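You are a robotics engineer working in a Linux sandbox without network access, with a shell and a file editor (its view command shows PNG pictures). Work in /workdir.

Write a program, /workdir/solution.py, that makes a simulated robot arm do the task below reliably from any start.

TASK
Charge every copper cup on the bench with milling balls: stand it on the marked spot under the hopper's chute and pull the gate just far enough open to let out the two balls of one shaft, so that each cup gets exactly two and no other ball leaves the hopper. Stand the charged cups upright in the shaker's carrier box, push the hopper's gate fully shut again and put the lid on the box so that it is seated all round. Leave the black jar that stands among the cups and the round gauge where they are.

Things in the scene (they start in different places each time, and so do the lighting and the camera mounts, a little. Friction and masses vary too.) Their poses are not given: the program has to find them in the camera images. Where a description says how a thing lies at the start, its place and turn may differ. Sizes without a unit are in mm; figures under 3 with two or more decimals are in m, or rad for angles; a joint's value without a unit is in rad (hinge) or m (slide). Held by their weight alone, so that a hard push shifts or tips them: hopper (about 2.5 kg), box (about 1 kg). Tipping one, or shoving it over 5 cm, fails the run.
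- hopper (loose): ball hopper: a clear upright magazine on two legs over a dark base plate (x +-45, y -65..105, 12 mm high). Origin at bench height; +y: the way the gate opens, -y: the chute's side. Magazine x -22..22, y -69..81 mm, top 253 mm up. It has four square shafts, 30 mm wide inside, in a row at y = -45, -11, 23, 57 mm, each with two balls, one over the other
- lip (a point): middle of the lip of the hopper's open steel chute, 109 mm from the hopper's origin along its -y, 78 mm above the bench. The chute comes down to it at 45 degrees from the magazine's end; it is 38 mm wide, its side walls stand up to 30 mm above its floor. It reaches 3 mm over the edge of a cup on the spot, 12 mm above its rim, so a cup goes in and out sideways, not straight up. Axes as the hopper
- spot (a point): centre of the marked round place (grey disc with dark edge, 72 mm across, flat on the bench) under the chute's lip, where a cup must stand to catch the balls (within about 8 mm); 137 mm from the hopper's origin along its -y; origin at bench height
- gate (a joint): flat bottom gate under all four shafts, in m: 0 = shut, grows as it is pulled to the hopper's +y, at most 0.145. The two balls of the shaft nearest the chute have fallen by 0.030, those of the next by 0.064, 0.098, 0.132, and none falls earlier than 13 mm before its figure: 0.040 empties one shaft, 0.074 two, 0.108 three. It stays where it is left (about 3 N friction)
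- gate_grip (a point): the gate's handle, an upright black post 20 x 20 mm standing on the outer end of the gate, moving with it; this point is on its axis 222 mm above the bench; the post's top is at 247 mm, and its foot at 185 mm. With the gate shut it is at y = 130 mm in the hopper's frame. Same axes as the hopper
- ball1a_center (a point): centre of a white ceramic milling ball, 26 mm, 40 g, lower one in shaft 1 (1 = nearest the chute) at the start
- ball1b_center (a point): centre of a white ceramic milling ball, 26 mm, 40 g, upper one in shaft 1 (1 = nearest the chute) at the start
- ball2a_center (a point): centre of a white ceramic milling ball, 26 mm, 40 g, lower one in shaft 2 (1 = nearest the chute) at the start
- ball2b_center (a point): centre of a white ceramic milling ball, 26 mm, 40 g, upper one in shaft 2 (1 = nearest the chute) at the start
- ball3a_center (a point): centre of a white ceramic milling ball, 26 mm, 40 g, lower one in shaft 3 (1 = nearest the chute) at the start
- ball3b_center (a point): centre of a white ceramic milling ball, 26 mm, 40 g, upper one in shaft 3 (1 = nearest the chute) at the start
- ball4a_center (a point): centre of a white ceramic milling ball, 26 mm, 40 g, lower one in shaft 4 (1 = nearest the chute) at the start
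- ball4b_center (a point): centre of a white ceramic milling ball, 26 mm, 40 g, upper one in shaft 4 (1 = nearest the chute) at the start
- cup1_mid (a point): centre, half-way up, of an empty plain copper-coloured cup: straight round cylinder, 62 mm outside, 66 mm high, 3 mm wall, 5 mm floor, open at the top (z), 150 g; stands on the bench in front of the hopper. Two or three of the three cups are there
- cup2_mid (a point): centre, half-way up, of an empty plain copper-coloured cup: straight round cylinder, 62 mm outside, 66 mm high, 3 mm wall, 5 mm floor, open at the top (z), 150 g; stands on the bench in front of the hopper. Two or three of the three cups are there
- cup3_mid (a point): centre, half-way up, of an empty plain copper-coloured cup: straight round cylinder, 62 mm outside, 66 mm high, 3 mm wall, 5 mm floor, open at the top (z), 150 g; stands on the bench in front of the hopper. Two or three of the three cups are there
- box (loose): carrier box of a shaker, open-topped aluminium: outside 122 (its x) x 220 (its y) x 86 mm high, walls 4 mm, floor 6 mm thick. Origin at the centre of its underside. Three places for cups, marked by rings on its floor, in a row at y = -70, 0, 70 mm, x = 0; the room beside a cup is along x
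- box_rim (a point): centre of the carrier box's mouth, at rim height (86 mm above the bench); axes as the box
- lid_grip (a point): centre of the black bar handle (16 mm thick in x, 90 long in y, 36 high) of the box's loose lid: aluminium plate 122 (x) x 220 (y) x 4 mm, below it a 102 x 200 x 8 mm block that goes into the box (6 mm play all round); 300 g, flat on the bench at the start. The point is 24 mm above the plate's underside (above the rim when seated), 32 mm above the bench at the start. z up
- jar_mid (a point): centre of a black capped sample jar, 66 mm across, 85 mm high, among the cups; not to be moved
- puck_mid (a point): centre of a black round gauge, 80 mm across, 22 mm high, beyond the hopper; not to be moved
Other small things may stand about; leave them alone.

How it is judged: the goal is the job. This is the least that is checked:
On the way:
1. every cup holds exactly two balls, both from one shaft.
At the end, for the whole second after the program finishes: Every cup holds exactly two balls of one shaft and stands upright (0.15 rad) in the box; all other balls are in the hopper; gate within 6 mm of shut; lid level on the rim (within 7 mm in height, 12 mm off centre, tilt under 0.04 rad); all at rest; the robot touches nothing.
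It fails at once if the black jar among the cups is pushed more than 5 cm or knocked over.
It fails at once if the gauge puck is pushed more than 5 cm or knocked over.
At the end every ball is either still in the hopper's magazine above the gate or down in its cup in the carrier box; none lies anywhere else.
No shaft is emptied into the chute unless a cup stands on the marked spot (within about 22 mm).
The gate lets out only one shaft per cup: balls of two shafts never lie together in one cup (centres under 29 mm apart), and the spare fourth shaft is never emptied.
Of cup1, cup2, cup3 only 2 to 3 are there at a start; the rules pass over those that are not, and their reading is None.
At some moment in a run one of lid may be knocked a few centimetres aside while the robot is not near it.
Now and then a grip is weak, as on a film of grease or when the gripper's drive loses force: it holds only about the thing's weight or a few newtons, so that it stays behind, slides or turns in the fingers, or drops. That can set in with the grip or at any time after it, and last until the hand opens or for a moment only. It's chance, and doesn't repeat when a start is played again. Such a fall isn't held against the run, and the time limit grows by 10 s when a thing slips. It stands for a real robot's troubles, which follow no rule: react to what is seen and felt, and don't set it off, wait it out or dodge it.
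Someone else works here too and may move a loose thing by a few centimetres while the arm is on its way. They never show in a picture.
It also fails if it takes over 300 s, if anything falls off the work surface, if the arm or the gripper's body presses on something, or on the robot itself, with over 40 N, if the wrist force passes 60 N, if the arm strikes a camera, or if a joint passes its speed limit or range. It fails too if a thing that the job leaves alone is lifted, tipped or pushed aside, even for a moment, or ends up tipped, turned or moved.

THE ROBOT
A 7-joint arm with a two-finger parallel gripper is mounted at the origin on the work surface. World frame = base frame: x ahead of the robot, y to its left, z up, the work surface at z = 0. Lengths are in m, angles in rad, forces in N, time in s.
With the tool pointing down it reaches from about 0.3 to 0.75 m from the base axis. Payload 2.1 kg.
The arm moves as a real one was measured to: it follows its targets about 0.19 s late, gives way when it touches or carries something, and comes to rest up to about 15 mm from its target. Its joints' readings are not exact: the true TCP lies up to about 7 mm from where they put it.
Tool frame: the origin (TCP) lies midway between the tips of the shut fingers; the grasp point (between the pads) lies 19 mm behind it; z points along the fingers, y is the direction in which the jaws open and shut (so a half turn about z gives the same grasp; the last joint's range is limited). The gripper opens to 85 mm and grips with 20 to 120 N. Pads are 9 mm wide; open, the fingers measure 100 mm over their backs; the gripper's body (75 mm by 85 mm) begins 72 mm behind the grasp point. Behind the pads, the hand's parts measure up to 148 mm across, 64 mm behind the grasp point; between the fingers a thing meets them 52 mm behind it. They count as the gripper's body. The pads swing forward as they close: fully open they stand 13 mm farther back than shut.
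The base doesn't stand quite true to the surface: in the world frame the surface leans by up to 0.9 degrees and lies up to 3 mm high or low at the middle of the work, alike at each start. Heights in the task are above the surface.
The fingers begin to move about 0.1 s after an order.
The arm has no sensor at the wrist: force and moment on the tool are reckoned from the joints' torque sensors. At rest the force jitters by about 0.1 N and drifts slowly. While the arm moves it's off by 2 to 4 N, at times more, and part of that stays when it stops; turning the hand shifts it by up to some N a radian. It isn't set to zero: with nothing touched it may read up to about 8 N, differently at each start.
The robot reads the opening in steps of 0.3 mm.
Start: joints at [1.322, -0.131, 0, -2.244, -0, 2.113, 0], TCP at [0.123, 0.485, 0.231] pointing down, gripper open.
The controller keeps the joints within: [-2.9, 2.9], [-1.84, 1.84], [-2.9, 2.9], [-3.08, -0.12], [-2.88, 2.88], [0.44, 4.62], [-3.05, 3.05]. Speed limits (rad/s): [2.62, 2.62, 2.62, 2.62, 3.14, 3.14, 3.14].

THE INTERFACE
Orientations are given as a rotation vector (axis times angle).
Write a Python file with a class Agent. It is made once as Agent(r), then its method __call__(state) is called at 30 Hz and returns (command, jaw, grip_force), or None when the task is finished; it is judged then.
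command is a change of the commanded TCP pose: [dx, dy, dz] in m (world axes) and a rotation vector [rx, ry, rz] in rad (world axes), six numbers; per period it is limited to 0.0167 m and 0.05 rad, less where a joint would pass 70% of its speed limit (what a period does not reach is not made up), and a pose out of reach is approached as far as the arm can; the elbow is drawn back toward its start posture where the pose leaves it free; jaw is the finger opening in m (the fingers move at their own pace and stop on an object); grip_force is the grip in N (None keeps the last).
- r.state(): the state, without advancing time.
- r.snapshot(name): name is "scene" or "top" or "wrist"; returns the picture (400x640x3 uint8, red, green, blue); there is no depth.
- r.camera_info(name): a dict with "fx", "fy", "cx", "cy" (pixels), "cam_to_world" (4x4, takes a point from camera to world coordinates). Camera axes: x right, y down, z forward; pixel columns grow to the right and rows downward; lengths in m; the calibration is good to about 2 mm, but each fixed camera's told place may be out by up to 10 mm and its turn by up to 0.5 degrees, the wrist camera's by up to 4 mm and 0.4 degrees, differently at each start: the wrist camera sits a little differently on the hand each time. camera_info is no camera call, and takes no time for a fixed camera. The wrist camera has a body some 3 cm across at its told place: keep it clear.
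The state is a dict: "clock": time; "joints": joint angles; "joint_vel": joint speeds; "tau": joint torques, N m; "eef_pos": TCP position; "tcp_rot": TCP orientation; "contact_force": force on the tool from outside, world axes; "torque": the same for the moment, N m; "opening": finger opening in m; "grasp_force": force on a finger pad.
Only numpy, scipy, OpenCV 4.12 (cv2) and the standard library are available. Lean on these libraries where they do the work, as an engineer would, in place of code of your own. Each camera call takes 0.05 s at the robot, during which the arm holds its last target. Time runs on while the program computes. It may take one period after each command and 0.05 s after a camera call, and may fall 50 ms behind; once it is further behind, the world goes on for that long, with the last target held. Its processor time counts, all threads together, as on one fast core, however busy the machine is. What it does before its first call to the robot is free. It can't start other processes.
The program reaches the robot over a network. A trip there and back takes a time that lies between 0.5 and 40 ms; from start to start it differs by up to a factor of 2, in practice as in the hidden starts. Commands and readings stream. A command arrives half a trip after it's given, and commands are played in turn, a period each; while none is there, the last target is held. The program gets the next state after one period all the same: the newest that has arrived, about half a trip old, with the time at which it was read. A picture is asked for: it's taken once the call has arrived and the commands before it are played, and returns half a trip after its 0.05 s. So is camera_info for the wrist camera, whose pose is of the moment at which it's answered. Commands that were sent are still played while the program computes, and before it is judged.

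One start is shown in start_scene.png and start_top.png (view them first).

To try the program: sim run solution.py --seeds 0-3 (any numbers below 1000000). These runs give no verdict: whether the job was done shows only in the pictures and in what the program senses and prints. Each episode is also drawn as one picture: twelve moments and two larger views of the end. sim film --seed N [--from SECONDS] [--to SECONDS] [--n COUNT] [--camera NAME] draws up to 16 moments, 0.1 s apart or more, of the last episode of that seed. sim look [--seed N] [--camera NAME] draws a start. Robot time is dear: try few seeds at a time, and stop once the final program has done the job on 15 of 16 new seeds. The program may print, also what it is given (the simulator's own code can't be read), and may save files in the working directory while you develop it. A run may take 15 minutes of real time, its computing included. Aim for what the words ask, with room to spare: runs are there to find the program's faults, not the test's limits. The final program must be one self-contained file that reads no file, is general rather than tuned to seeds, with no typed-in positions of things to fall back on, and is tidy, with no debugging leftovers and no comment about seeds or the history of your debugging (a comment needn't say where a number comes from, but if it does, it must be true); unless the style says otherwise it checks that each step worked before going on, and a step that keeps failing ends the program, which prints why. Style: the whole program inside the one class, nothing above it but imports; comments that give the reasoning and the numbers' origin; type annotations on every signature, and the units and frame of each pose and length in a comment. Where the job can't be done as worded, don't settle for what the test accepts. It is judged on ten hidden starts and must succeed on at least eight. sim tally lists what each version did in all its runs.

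```bash
cd /workdir; ls -la; sim --help; nproc; python3 -c "import cv2,scipy,numpy;print(cv2.__version__,scipy.__version__,numpy.__version__)"
```

View /workdir/start_scene.png

View /workdir/start_top.png

```text
total 700
drwxr-xr-x  3 agent agent   4096 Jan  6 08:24 .
drwxr-xr-x 23 root  root    4096 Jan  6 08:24 ..
drwxr-xr-x  2 agent agent   4096 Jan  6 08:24 pics
-rw-r--r--  1 agent agent 344492 Jan  1  1970 start_scene.png
-rw-r--r--  1 agent agent 354042 Jan  1  1970 start_top.png
usage: sim [-h] {run,look,film,tally} ...

positional arguments:
  {run,look,film,tally}

options:
  -h, --help            show this help message and exit
4
4.12.0 1.16.1 2.3.5
```

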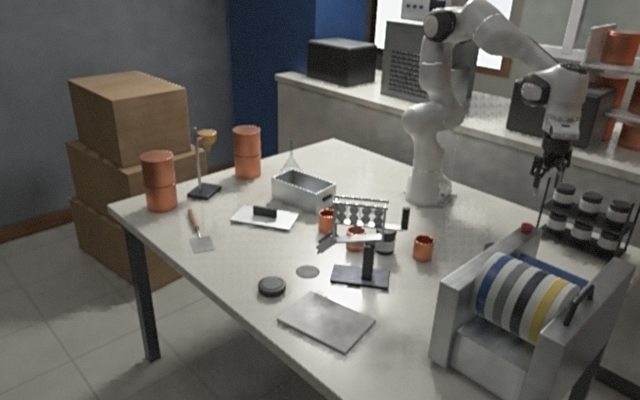

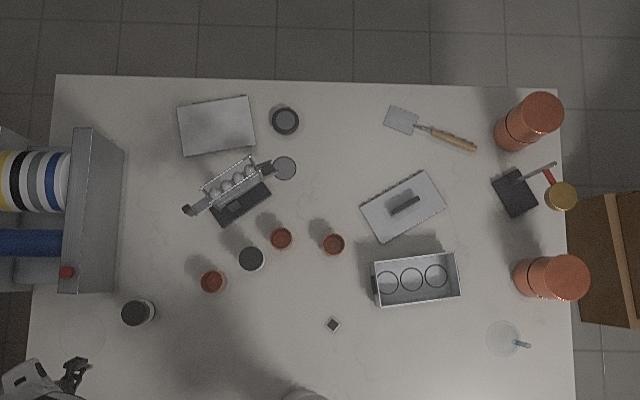

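```bash
cd /workdir; for c in run look film tally; do sim $c --help; done; ls pics; sim tally; for s in 0 1 2 3 4 5; do sim look --seed $s --camera top; done; ls pics
```

```text
usage: sim run [-h] [--seeds SEEDS] [--film] program

positional arguments:
  program

options:
  -h, --help     show this help message and exit
  --seeds SEEDS
  --film
usage: sim look [-h] [--seed SEED] [--camera CAMERA]

options:
  -h, --help       show this help message and exit
  --seed SEED
  --camera CAMERA
usage: sim film [-h] [--seed SEED] [--from START] [--to STOP] [--n N]
                [--camera CAMERA]

options:
  -h, --help       show this help message and exit
  --seed SEED
  --from START
  --to STOP
  --n N
  --camera CAMERA
usage: sim tally [-h] [program]

positional arguments:
  program

options:
  -h, --help  show this help message and exit
no runs yet
picture: /workdir/pics/look_1.png
picture: /workdir/pics/look_2.png
picture: /workdir/pics/look_3.png
picture: /workdir/pics/look_4.png
picture: /workdir/pics/look_5.png
picture: /workdir/pics/look_6.png
look_1.png
look_2.png
look_3.png
look_4.png
look_5.png
look_6.png
```

```bash
cd /workdir; python3 -c "
import cv2,numpy as np
I=[cv2.imread(f'pics/look_{i}.png') for i in range(1,7)]
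print(I[0].shape)
cv2.imwrite('m.png',np.vstack([np.hstack(I[i:i+2]) for i in (0,2,4)]))"
```

View /workdir/m.png

```text
(400, 640, 3)
```

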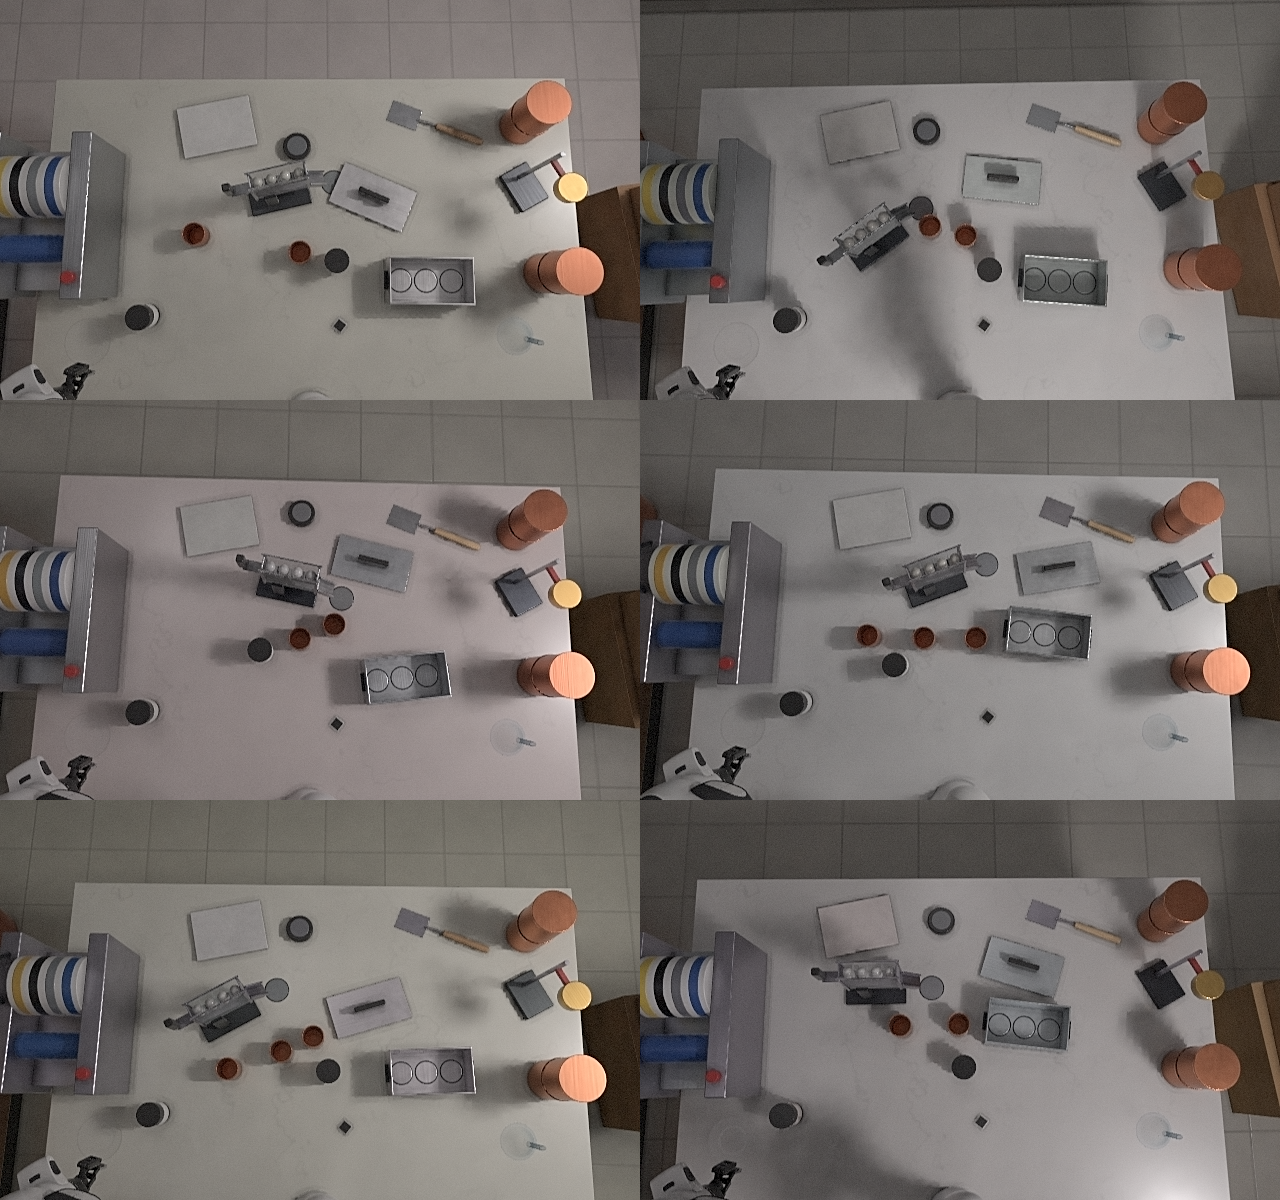

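```bash
cd /workdir; mkdir -p data; cat > probe.py <<'E'
import numpy as np, cv2, pickle, time, os
from scipy.spatial.transform import Rotation as R
class Agent:
    def __init__(s,r):
        s.r=r; s.g=s.run(); s.rec=[]; s.log=[]; s.jaw=0.085; s.first=True
    def __call__(s,st):
        s.st=st
        if s.first:
            s.first=False; s.p=np.array(st['eef_pos']); s.R=R.from_rotvec(st['tcp_rot']); print(st)
        s.log.append((dict(st),s.p.copy(),s.R.as_rotvec()))
        try: c=next(s.g)
        except StopIteration: return None
        return c,s.jaw,None
    def snap(s,n):
        im=s.r.snapshot(n); ci=s.r.camera_info(n); s.rec.append((n,im,ci,s.r.state()))
    def move(s,p,Rt,T,wait=0.8):
        p0=s.p.copy(); R0=s.R; rv=(Rt*R0.inv()).as_rotvec(); n=int(T*30)
        for i in range(1,n+1):
            u=i/n; u=u**3*(10-15*u+6*u*u)
            pn=p0+(np.array(p)-p0)*u; Rn=R.from_rotvec(rv*u)*R0
            c=np.r_[pn-s.p,(Rn*s.R.inv()).as_rotvec()]; s.p=pn; s.R=Rn
            yield c
        for i in range(int(wait*30)): yield np.zeros(6)
    def run(s):
        for n in ('top','scene','wrist'): s.snap(n); print(n,s.rec[-1][2])
        R0=s.R
        print(R0.as_matrix())
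        D=lambda a:R.from_euler('z',a)*R.from_euler('x',np.pi)
        y0=np.arctan2(R0.as_matrix()[1,0],R0.as_matrix()[0,0]); print('yaw',y0)
        yield from s.move([0.2,0.42,0.4],R0,1.5,0)
        for p,a in (([0.42,0.15,0.40],0),([0.42,-0.05,0.40],0),([0.42,-0.25,0.35],0),([0.55,-0.2,0.35],0),([0.55,0.1,0.38],0)):
            yield from s.move(p,D(a),2.2)
            s.snap('wrist'); print(np.round(s.st['eef_pos']-s.p,4),np.round(s.st['joints'],2),np.round(s.st['contact_force'],1))
        s.snap('top'); s.snap('scene')
        k=len(os.listdir('/workdir/data'))
        pickle.dump((s.rec,s.log),open(f'/workdir/data/p{k}.pkl','wb'))
E
time sim run probe.py --seeds 0; ls data pics
```

```text
seed 0: ran (18.66 s, 0.07 s of it while the program computed)
  peaks (forces smoothed over 0.04 s; joint_speed as a share of its limit): {'wrist_N': 1.06, 'joint_speed': 0.19}
  printed:
    {'clock': 0.0, 'joints': array([ 1.32196983e+00, -1.31657044e-01, -1.63390826e-05, -2.24328080e+00,
           -7.09433657e-08,  2.11264091e+00,  5.73486862e-05]), 'joint_vel': array([-8.43621709e-04, -2.58796644e-04, -6.60898375e-04, -6.56173110e-05,
            3.88461181e-04,  1.15117771e-03,  1.10039981e-05]), 'tau': array([  0.86738414, -26.82482918,   0.72990271,  23.34805478,
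             0.97355377,   2.14912467,  -0.08785645]), 'eef_pos': array([0.12320935, 0.48486795, 0.23178444]), 'tcp_rot': array([-2.47951192e+00, -1.92813122e+00, -1.25896081e-03]), 'contact_force': array([ 1.65450578,  1.20514922, -1.89265017]), 'torque': array([ 0.15486121, -0.36709284, -0.09884393]), 'grasp_force': 0.0, 'opening': 0.08544900000000001}
    top {'fx': 505.61265208357787, 'fy': 505.61265208357787, 'cx': 319.4934307001998, 'cy': 198.90382504716567, 'cam_to_world': array([[-0.01016464, -0.98581007,  0.16755649,  0.35531754],
           [-0.99993505,  0.00915679, -0.00678652, -0.01496023],
           [ 0.00515594, -0.16761459, -0.98583912,  1.41001996],
           [ 0.        ,  0.        ,  0.        ,  1.        ]])}
    scene {'fx': 494.46736088424973, 'fy': 494.46736088424973, 'cx': 316.5349063593859, 'cy': 202.0330542848325, 'cam_to_world': array([[-0.71374907,  0.32456249, -0.62066211,  1.50957475],
           [ 0.70037631,  0.3382516 , -0.6285371 ,  0.96718211],
           [ 0.00594039, -0.88331481, -0.46874264,  0.86470528],
           [ 0.        ,  0.        ,  0.        ,  1.        ]])}
    wrist {'fx': 404.96484027624, 'fy': 404.96484027624, 'cx': 322.7512997183174, 'cy': 199.7030997211542, 'cam_to_world': array([[-9.69270181e-01,  2.37325726e-01,  6.47442281e-02,
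             1.15500985e-01],
           [ 2.45998609e-01,  9.35103763e-01,  2.55079668e-01,
             4.10463090e-01],
           [-5.60388132e-06,  2.63168106e-01, -9.64749993e-01,
             4.03535327e-01],
           [ 0.00000000e+00,  0.00000000e+00,  0.00000000e+00,
             1.00000000e+00]])}
    [[ 2.46337885e-01  9.69183979e-01  2.48487897e-04]
     [ 9.69183477e-01 -2.46338011e-01  9.86339650e-04]
     [ 1.01715660e-03 -2.14246022e-06 -9.99999483e-01]]
    yaw 1.3218963198210312
    [-0.0048 -0.0038 -0.004 ] [ 0.57 -0.37 -0.19 -2.05 -0.07  1.68  0.39] [ 3.4 -1.1 -2.4]
    [ 0.005  -0.0017  0.0002] [ 0.13 -0.42 -0.19 -2.09 -0.09  1.67 -0.03] [ 5.8 -0.2 -3.6]
    [-0.0066  0.001  -0.0031] [-0.29 -0.25 -0.21 -2.06 -0.07  1.81 -0.47] [ 4.3 -1.2 -1.5]
    [-0.0023 -0.0057 -0.004 ] [-0.33  0.06 -0.02 -1.73 -0.02  1.8  -0.36] [ 2.7 -2.3 -2.1]
    [ 0.0028 -0.0052 -0.0055] [ 0.02 -0.02  0.15 -1.74 -0.02  1.74  0.16] [ 3.4 -1.7 -2.3]
seed 0 drawn, picture: /workdir/pics/film_1_0.png
1 run
data:
p0.pkl

pics:
film_1_0.png
look_1.png
look_2.png
look_3.png
look_4.png
look_5.png
look_6.png

real	0m21.506s
user	0m0.029s
sys	0m0.008s
```

```bash
cd /workdir; python3 -c "
import cv2,numpy as np,pickle
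from scipy.spatial.transform import Rotation as R
np.set_printoptions(precision=4,suppress=True)
rec,log=pickle.load(open('data/p0.pkl','rb'))
I=[r[1][...,::-1] for r in rec if r[0]=='wrist']
cv2.imwrite('m.png',np.vstack([np.hstack(I[i:i+2]) for i in (0,2,4)]))
for n,im,ci,st in rec:
  if n=='wrist':
    T=np.eye(4);T[:3,:3]=R.from_rotvec(st['tcp_rot']).as_matrix();T[:3,3]=st['eef_pos']
    print(np.linalg.inv(T)@ci['cam_to_world'])
for st,p,rv in log[::8]: print(round(st['clock'],2),p,(st['eef_pos']-p)*1000,(R.from_rotvec(st['tcp_rot'])*R.from_rotvec(rv).inv()).as_rotvec(),st['contact_force'].round(1))
"
```

View /workdir/m.png

View /workdir/pics/film_1_0.png

```text
[[-0.0003  0.965   0.2621 -0.0738]
 [-1.     -0.0003 -0.0001  0.0109]
 [ 0.     -0.2621  0.965  -0.1718]
 [ 0.      0.      0.      1.    ]]
[[-0.0003  0.965   0.2621 -0.0738]
 [-1.     -0.0003 -0.      0.0109]
 [ 0.     -0.2621  0.965  -0.1718]
 [ 0.      0.      0.      1.    ]]
[[-0.0003  0.9651  0.262  -0.0739]
 [-1.     -0.0003 -0.0001  0.0108]
 [ 0.     -0.262   0.9651 -0.1718]
 [ 0.      0.      0.      1.    ]]
[[-0.0003  0.965   0.2622 -0.0738]
 [-1.     -0.0003 -0.      0.0109]
 [ 0.0001 -0.2622  0.965  -0.1718]
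 [ 0.      0.      0.      1.    ]]
[[-0.0003  0.965   0.2621 -0.0739]
 [-1.     -0.0003 -0.      0.0108]
 [ 0.     -0.2621  0.965  -0.1718]
 [ 0.      0.      0.      1.    ]]
[[-0.0004  0.965   0.2621 -0.0738]
 [-1.     -0.0004 -0.      0.0108]
 [ 0.0001 -0.2621  0.965  -0.1718]
 [ 0.      0.      0.      1.    ]]
0.0 [0.1232 0.4849 0.2318] [0. 0. 0.] [0. 0. 0.] [ 1.7  1.2 -1.9]
0.47 [0.1265 0.4821 0.2389] [-3.2134  2.7475 -7.1351] [ 0.  0. -0.] [ 1.5  1.  -2.1]
0.74 [0.1419 0.469  0.2728] [-14.2705  14.0517 -36.9441] [ 0.0016  0.001  -0.0087] [ 1.3  2.3 -4.4]
1.01 [0.1664 0.4484 0.3264] [-21.1998  21.7267 -53.041 ] [ 0.0007  0.0066 -0.0144] [ 1.4  2.2 -3.8]
1.27 [0.1886 0.4296 0.375 ] [-18.939   19.1242 -42.7524] [ 0.0106  0.0138 -0.0169] [ 1.1  1.1 -0.5]
1.54 [0.1991 0.4207 0.3981] [-10.5502   9.919  -19.6841] [ 0.019   0.0146 -0.017 ] [ 0.4  0.9 -1.9]
1.81 [0.2002 0.4198 0.4   ] [-4.727   5.3158 -5.0245] [ 0.0208  0.0143 -0.0148] [ 2.2  1.9 -3.5]
2.08 [0.2078 0.4104 0.4   ] [-10.9198  13.1728  -4.8021] [0.019  0.0148 0.0279] [ 1.4  2.6 -4.4]
2.34 [0.2324 0.3802 0.4   ] [-21.3331  33.3637  -4.5986] [0.0141 0.0157 0.1293] [ 0.9  2.4 -4.4]
2.61 [0.2733 0.33   0.4   ] [-28.5557  51.6063  -1.7487] [0.0103 0.0138 0.2089] [ 2.   1.8 -2.7]
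2.88 [0.3225 0.2697 0.4   ] [-30.4501  56.2381  -0.6855] [0.012  0.0118 0.2462] [ 3.1  1.7 -3. ]
3.14 [0.3688 0.2129 0.4   ] [-27.0479  49.0695  -0.5814] [0.0167 0.0082 0.2318] [ 2.5 -2.3 -2.9]
3.41 [0.4022 0.1719 0.4   ] [-22.5378  31.9524  -2.0011] [0.0197 0.0095 0.1719] [ 2.5 -0.3 -3.1]
3.67 [0.4178 0.1527 0.4   ] [-17.5376  12.3905  -3.7087] [0.0205 0.013  0.0902] [ 3.2 -1.1 -2.9]
3.94 [0.42 0.15 0.4 ] [-8.1219  0.2049 -4.4128] [0.0148 0.0141 0.03  ] [ 3.  -1.5 -2.7]
4.21 [0.42 0.15 0.4 ] [-5.5671 -1.6516 -4.5893] [0.0059 0.0119 0.019 ] [ 3.5 -0.  -2.6]
4.47 [0.42 0.15 0.4 ] [-5.2361 -2.5311 -4.2249] [-0.0017  0.0084  0.0156] [ 3.8 -0.8 -3.2]
4.83 [0.42 0.15 0.4 ] [-4.6245 -4.323  -4.0106] [-0.0103  0.0049  0.0099] [ 3.3 -1.3 -3. ]
5.1 [0.42   0.1459 0.4   ] [-4.305  -1.1937 -4.0046] [-0.0143  0.0036  0.007 ] [ 3.  -1.4 -3. ]
5.37 [0.42   0.1277 0.4   ] [-2.38   11.3421 -3.7603] [-0.0168  0.0022 -0.0055] [ 3.1 -0.8 -2.4]
5.63 [0.42   0.0937 0.4   ] [ 3.2973 26.8952 -3.7015] [-0.0165  0.0028 -0.0113] [ 3.2 -0.7 -3.3]
5.9 [0.42 0.05 0.4 ] [ 9.6147 37.3906 -2.0422] [-0.0055  0.002  -0.0147] [ 3.9 -2.8 -2.3]
6.17 [0.42   0.0063 0.4   ] [10.4724 37.9724 -1.3118] [ 0.0107  0.0018 -0.0176] [ 5.2 -1.2 -2.4]
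6.43 [ 0.42   -0.0277  0.4   ] [ 9.7853 29.5408 -1.0146] [ 0.0147 -0.0011 -0.018 ] [ 4.1 -1.9 -2.2]
6.7 [ 0.42   -0.0459  0.4   ] [ 8.7726 17.6575 -1.282 ] [ 0.0159 -0.0019 -0.0173] [ 4.9 -0.3 -3.1]
6.97 [ 0.42 -0.05  0.4 ] [ 7.5005  6.363  -1.2568] [ 0.0157 -0.0026 -0.0159] [ 3.  -1.4 -2.4]
7.23 [ 0.42 -0.05  0.4 ] [ 6.7834  2.0132 -0.4072] [ 0.0081 -0.004  -0.014 ] [ 3.8 -0.3 -2.8]
7.5 [ 0.42 -0.05  0.4 ] [ 5.9372  0.7201 -0.0971] [-0.0022 -0.0038 -0.0121] [ 5.  -1.4 -3. ]
7.77 [ 0.42 -0.05  0.4 ] [ 5.1495 -1.459   0.1471] [-0.0108 -0.0036 -0.0114] [ 6.  -0.3 -3.7]
8.12 [ 0.42   -0.052   0.3995] [ 4.4166 -1.3401  0.7914] [-0.019  -0.0031 -0.0105] [ 6.  -0.5 -2.9]
8.38 [ 0.42   -0.0662  0.3959] [3.1262 8.0873 3.674 ] [-0.0227 -0.001  -0.0097] [ 3.9 -1.3 -1.6]
8.65 [ 0.42   -0.0966  0.3884] [-0.6228 21.7831  7.7865] [-0.0223  0.0075 -0.0099] [ 3.6 -1.6 -2. ]
8.92 [ 0.42   -0.1387  0.3778] [-2.0286 32.5862 10.4591] [-0.0143  0.0108 -0.011 ] [ 3.9 -1.8 -1.9]
9.18 [ 0.42   -0.1833  0.3667] [-2.5294 35.0564  9.6395] [-0.0043  0.0087 -0.013 ] [ 4.3 -1.9 -0.9]
9.45 [ 0.42   -0.2205  0.3574] [-4.8424 30.5182  4.5409] [-0.0004  0.0069 -0.013 ] [ 3.3 -2.  -2.7]
9.72 [ 0.42   -0.2429  0.3518] [-6.8325 19.5731  0.0879] [-0.004   0.0089 -0.0117] [ 3.9 -3.3 -3.4]
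9.98 [ 0.42   -0.2498  0.35  ] [-7.0425  6.602  -2.6141] [-0.0102  0.0136 -0.0104] [ 3.7 -3.9 -1.5]
10.25 [ 0.42 -0.25  0.35] [-6.9951  0.5328 -3.7118] [-0.0133  0.0171 -0.0096] [ 4.5 -1.6 -2. ]
10.52 [ 0.42 -0.25  0.35] [-6.3831  1.1604 -3.2141] [-0.0147  0.0171 -0.0086] [ 4.4 -1.2 -2.2]
10.78 [ 0.42 -0.25  0.35] [-6.5709  1.0805 -3.0726] [-0.0147  0.0172 -0.0088] [ 4.4 -1.4 -1.7]
11.13 [ 0.4205 -0.2498  0.35  ] [-7.1816  0.8744 -3.1562] [-0.0148  0.0178 -0.0088] [ 4.2 -1.4 -1.9]
11.4 [ 0.4272 -0.2472  0.35  ] [-12.828   -1.0211  -3.0405] [-0.0146  0.0175 -0.0088] [ 3.4 -1.5 -2.3]
11.67 [ 0.4444 -0.2406  0.35  ] [-21.9582  -3.67    -2.5761] [-0.0143  0.015  -0.0014] [ 3.5 -1.8 -2.7]
11.93 [ 0.4704 -0.2306  0.35  ] [-29.6635  -5.8884  -2.368 ] [-0.0139  0.0123  0.0165] [ 5.6 -1.3 -2.6]
12.2 [ 0.4996 -0.2194  0.35  ] [-32.37    -7.5586  -2.4864] [-0.0163  0.0095  0.0203] [ 3.6 -1.2 -2.9]
12.47 [ 0.5256 -0.2094  0.35  ] [-28.6401  -8.6436  -3.1668] [-0.0197  0.0044  0.0194] [ 4.5 -1.5 -2.8]
12.73 [ 0.5428 -0.2028  0.35  ] [-19.0282  -8.1373  -4.1018] [-0.023  -0.0026  0.0187] [ 3.8 -1.4 -2.3]
13.0 [ 0.5495 -0.2002  0.35  ] [-8.4058 -6.3711 -4.74  ] [-0.0249 -0.0061  0.0185] [ 5.  -2.4 -1.9]
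13.27 [ 0.55 -0.2   0.35] [-3.0317 -5.9087 -4.644 ] [-0.0248 -0.0051  0.0178] [ 4.  -2.8 -2.6]
13.53 [ 0.55 -0.2   0.35] [-2.4182 -6.1136 -4.0826] [-0.0248 -0.005   0.0176] [ 2.7 -2.2 -2.2]
13.8 [ 0.55 -0.2   0.35] [-2.3391 -5.8786 -4.0012] [-0.0248 -0.0049  0.0177] [ 3.2 -2.6 -2.3]
14.15 [ 0.55   -0.1997  0.35  ] [-2.2324 -5.7896 -4.0759] [-0.0247 -0.0049  0.0179] [ 2.8 -2.1 -2.2]
14.42 [ 0.55   -0.1894  0.3511] [ -1.9181 -15.0454  -5.103 ] [-0.0245 -0.0046  0.0177] [ 3.2 -2.9 -2. ]
14.68 [ 0.55   -0.1558  0.3544] [  1.7165 -35.5221  -8.7758] [-0.022  -0.0024  0.0167] [ 3.6 -1.9 -4.1]
14.95 [ 0.55 -0.1   0.36] [  9.5336 -52.024  -10.2889] [-0.0191 -0.0004  0.018 ] [ 3.9 -2.  -2.8]
15.22 [ 0.55   -0.033   0.3667] [ 13.2716 -56.6162  -8.2915] [-0.0178 -0.0031  0.0203] [ 4.1 -2.8 -2.4]
15.48 [0.55   0.0302 0.373 ] [ 12.2451 -49.621   -7.2379] [-0.0177 -0.0061  0.022 ] [ 2.3 -2.  -1.7]
15.75 [0.55   0.0757 0.3776] [  8.8064 -34.5322  -8.1648] [-0.0183 -0.0089  0.0221] [ 4.4 -1.6 -2.5]
16.02 [0.55   0.097  0.3797] [  4.5765 -17.0849  -8.8139] [-0.0179 -0.0107  0.0204] [ 3.8 -1.1 -2.4]
16.28 [0.55 0.1  0.38] [ 2.8519 -5.639  -5.9427] [-0.0172 -0.0135  0.0185] [ 3.4 -1.4 -1.9]
16.55 [0.55 0.1  0.38] [ 2.7561 -4.8754 -5.5364] [-0.0171 -0.0137  0.0171] [ 3.5 -1.6 -2.1]
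16.82 [0.55 0.1  0.38] [ 2.8543 -5.3648 -5.456 ] [-0.0168 -0.0138  0.0161] [ 3.1 -1.4 -2.6]
```

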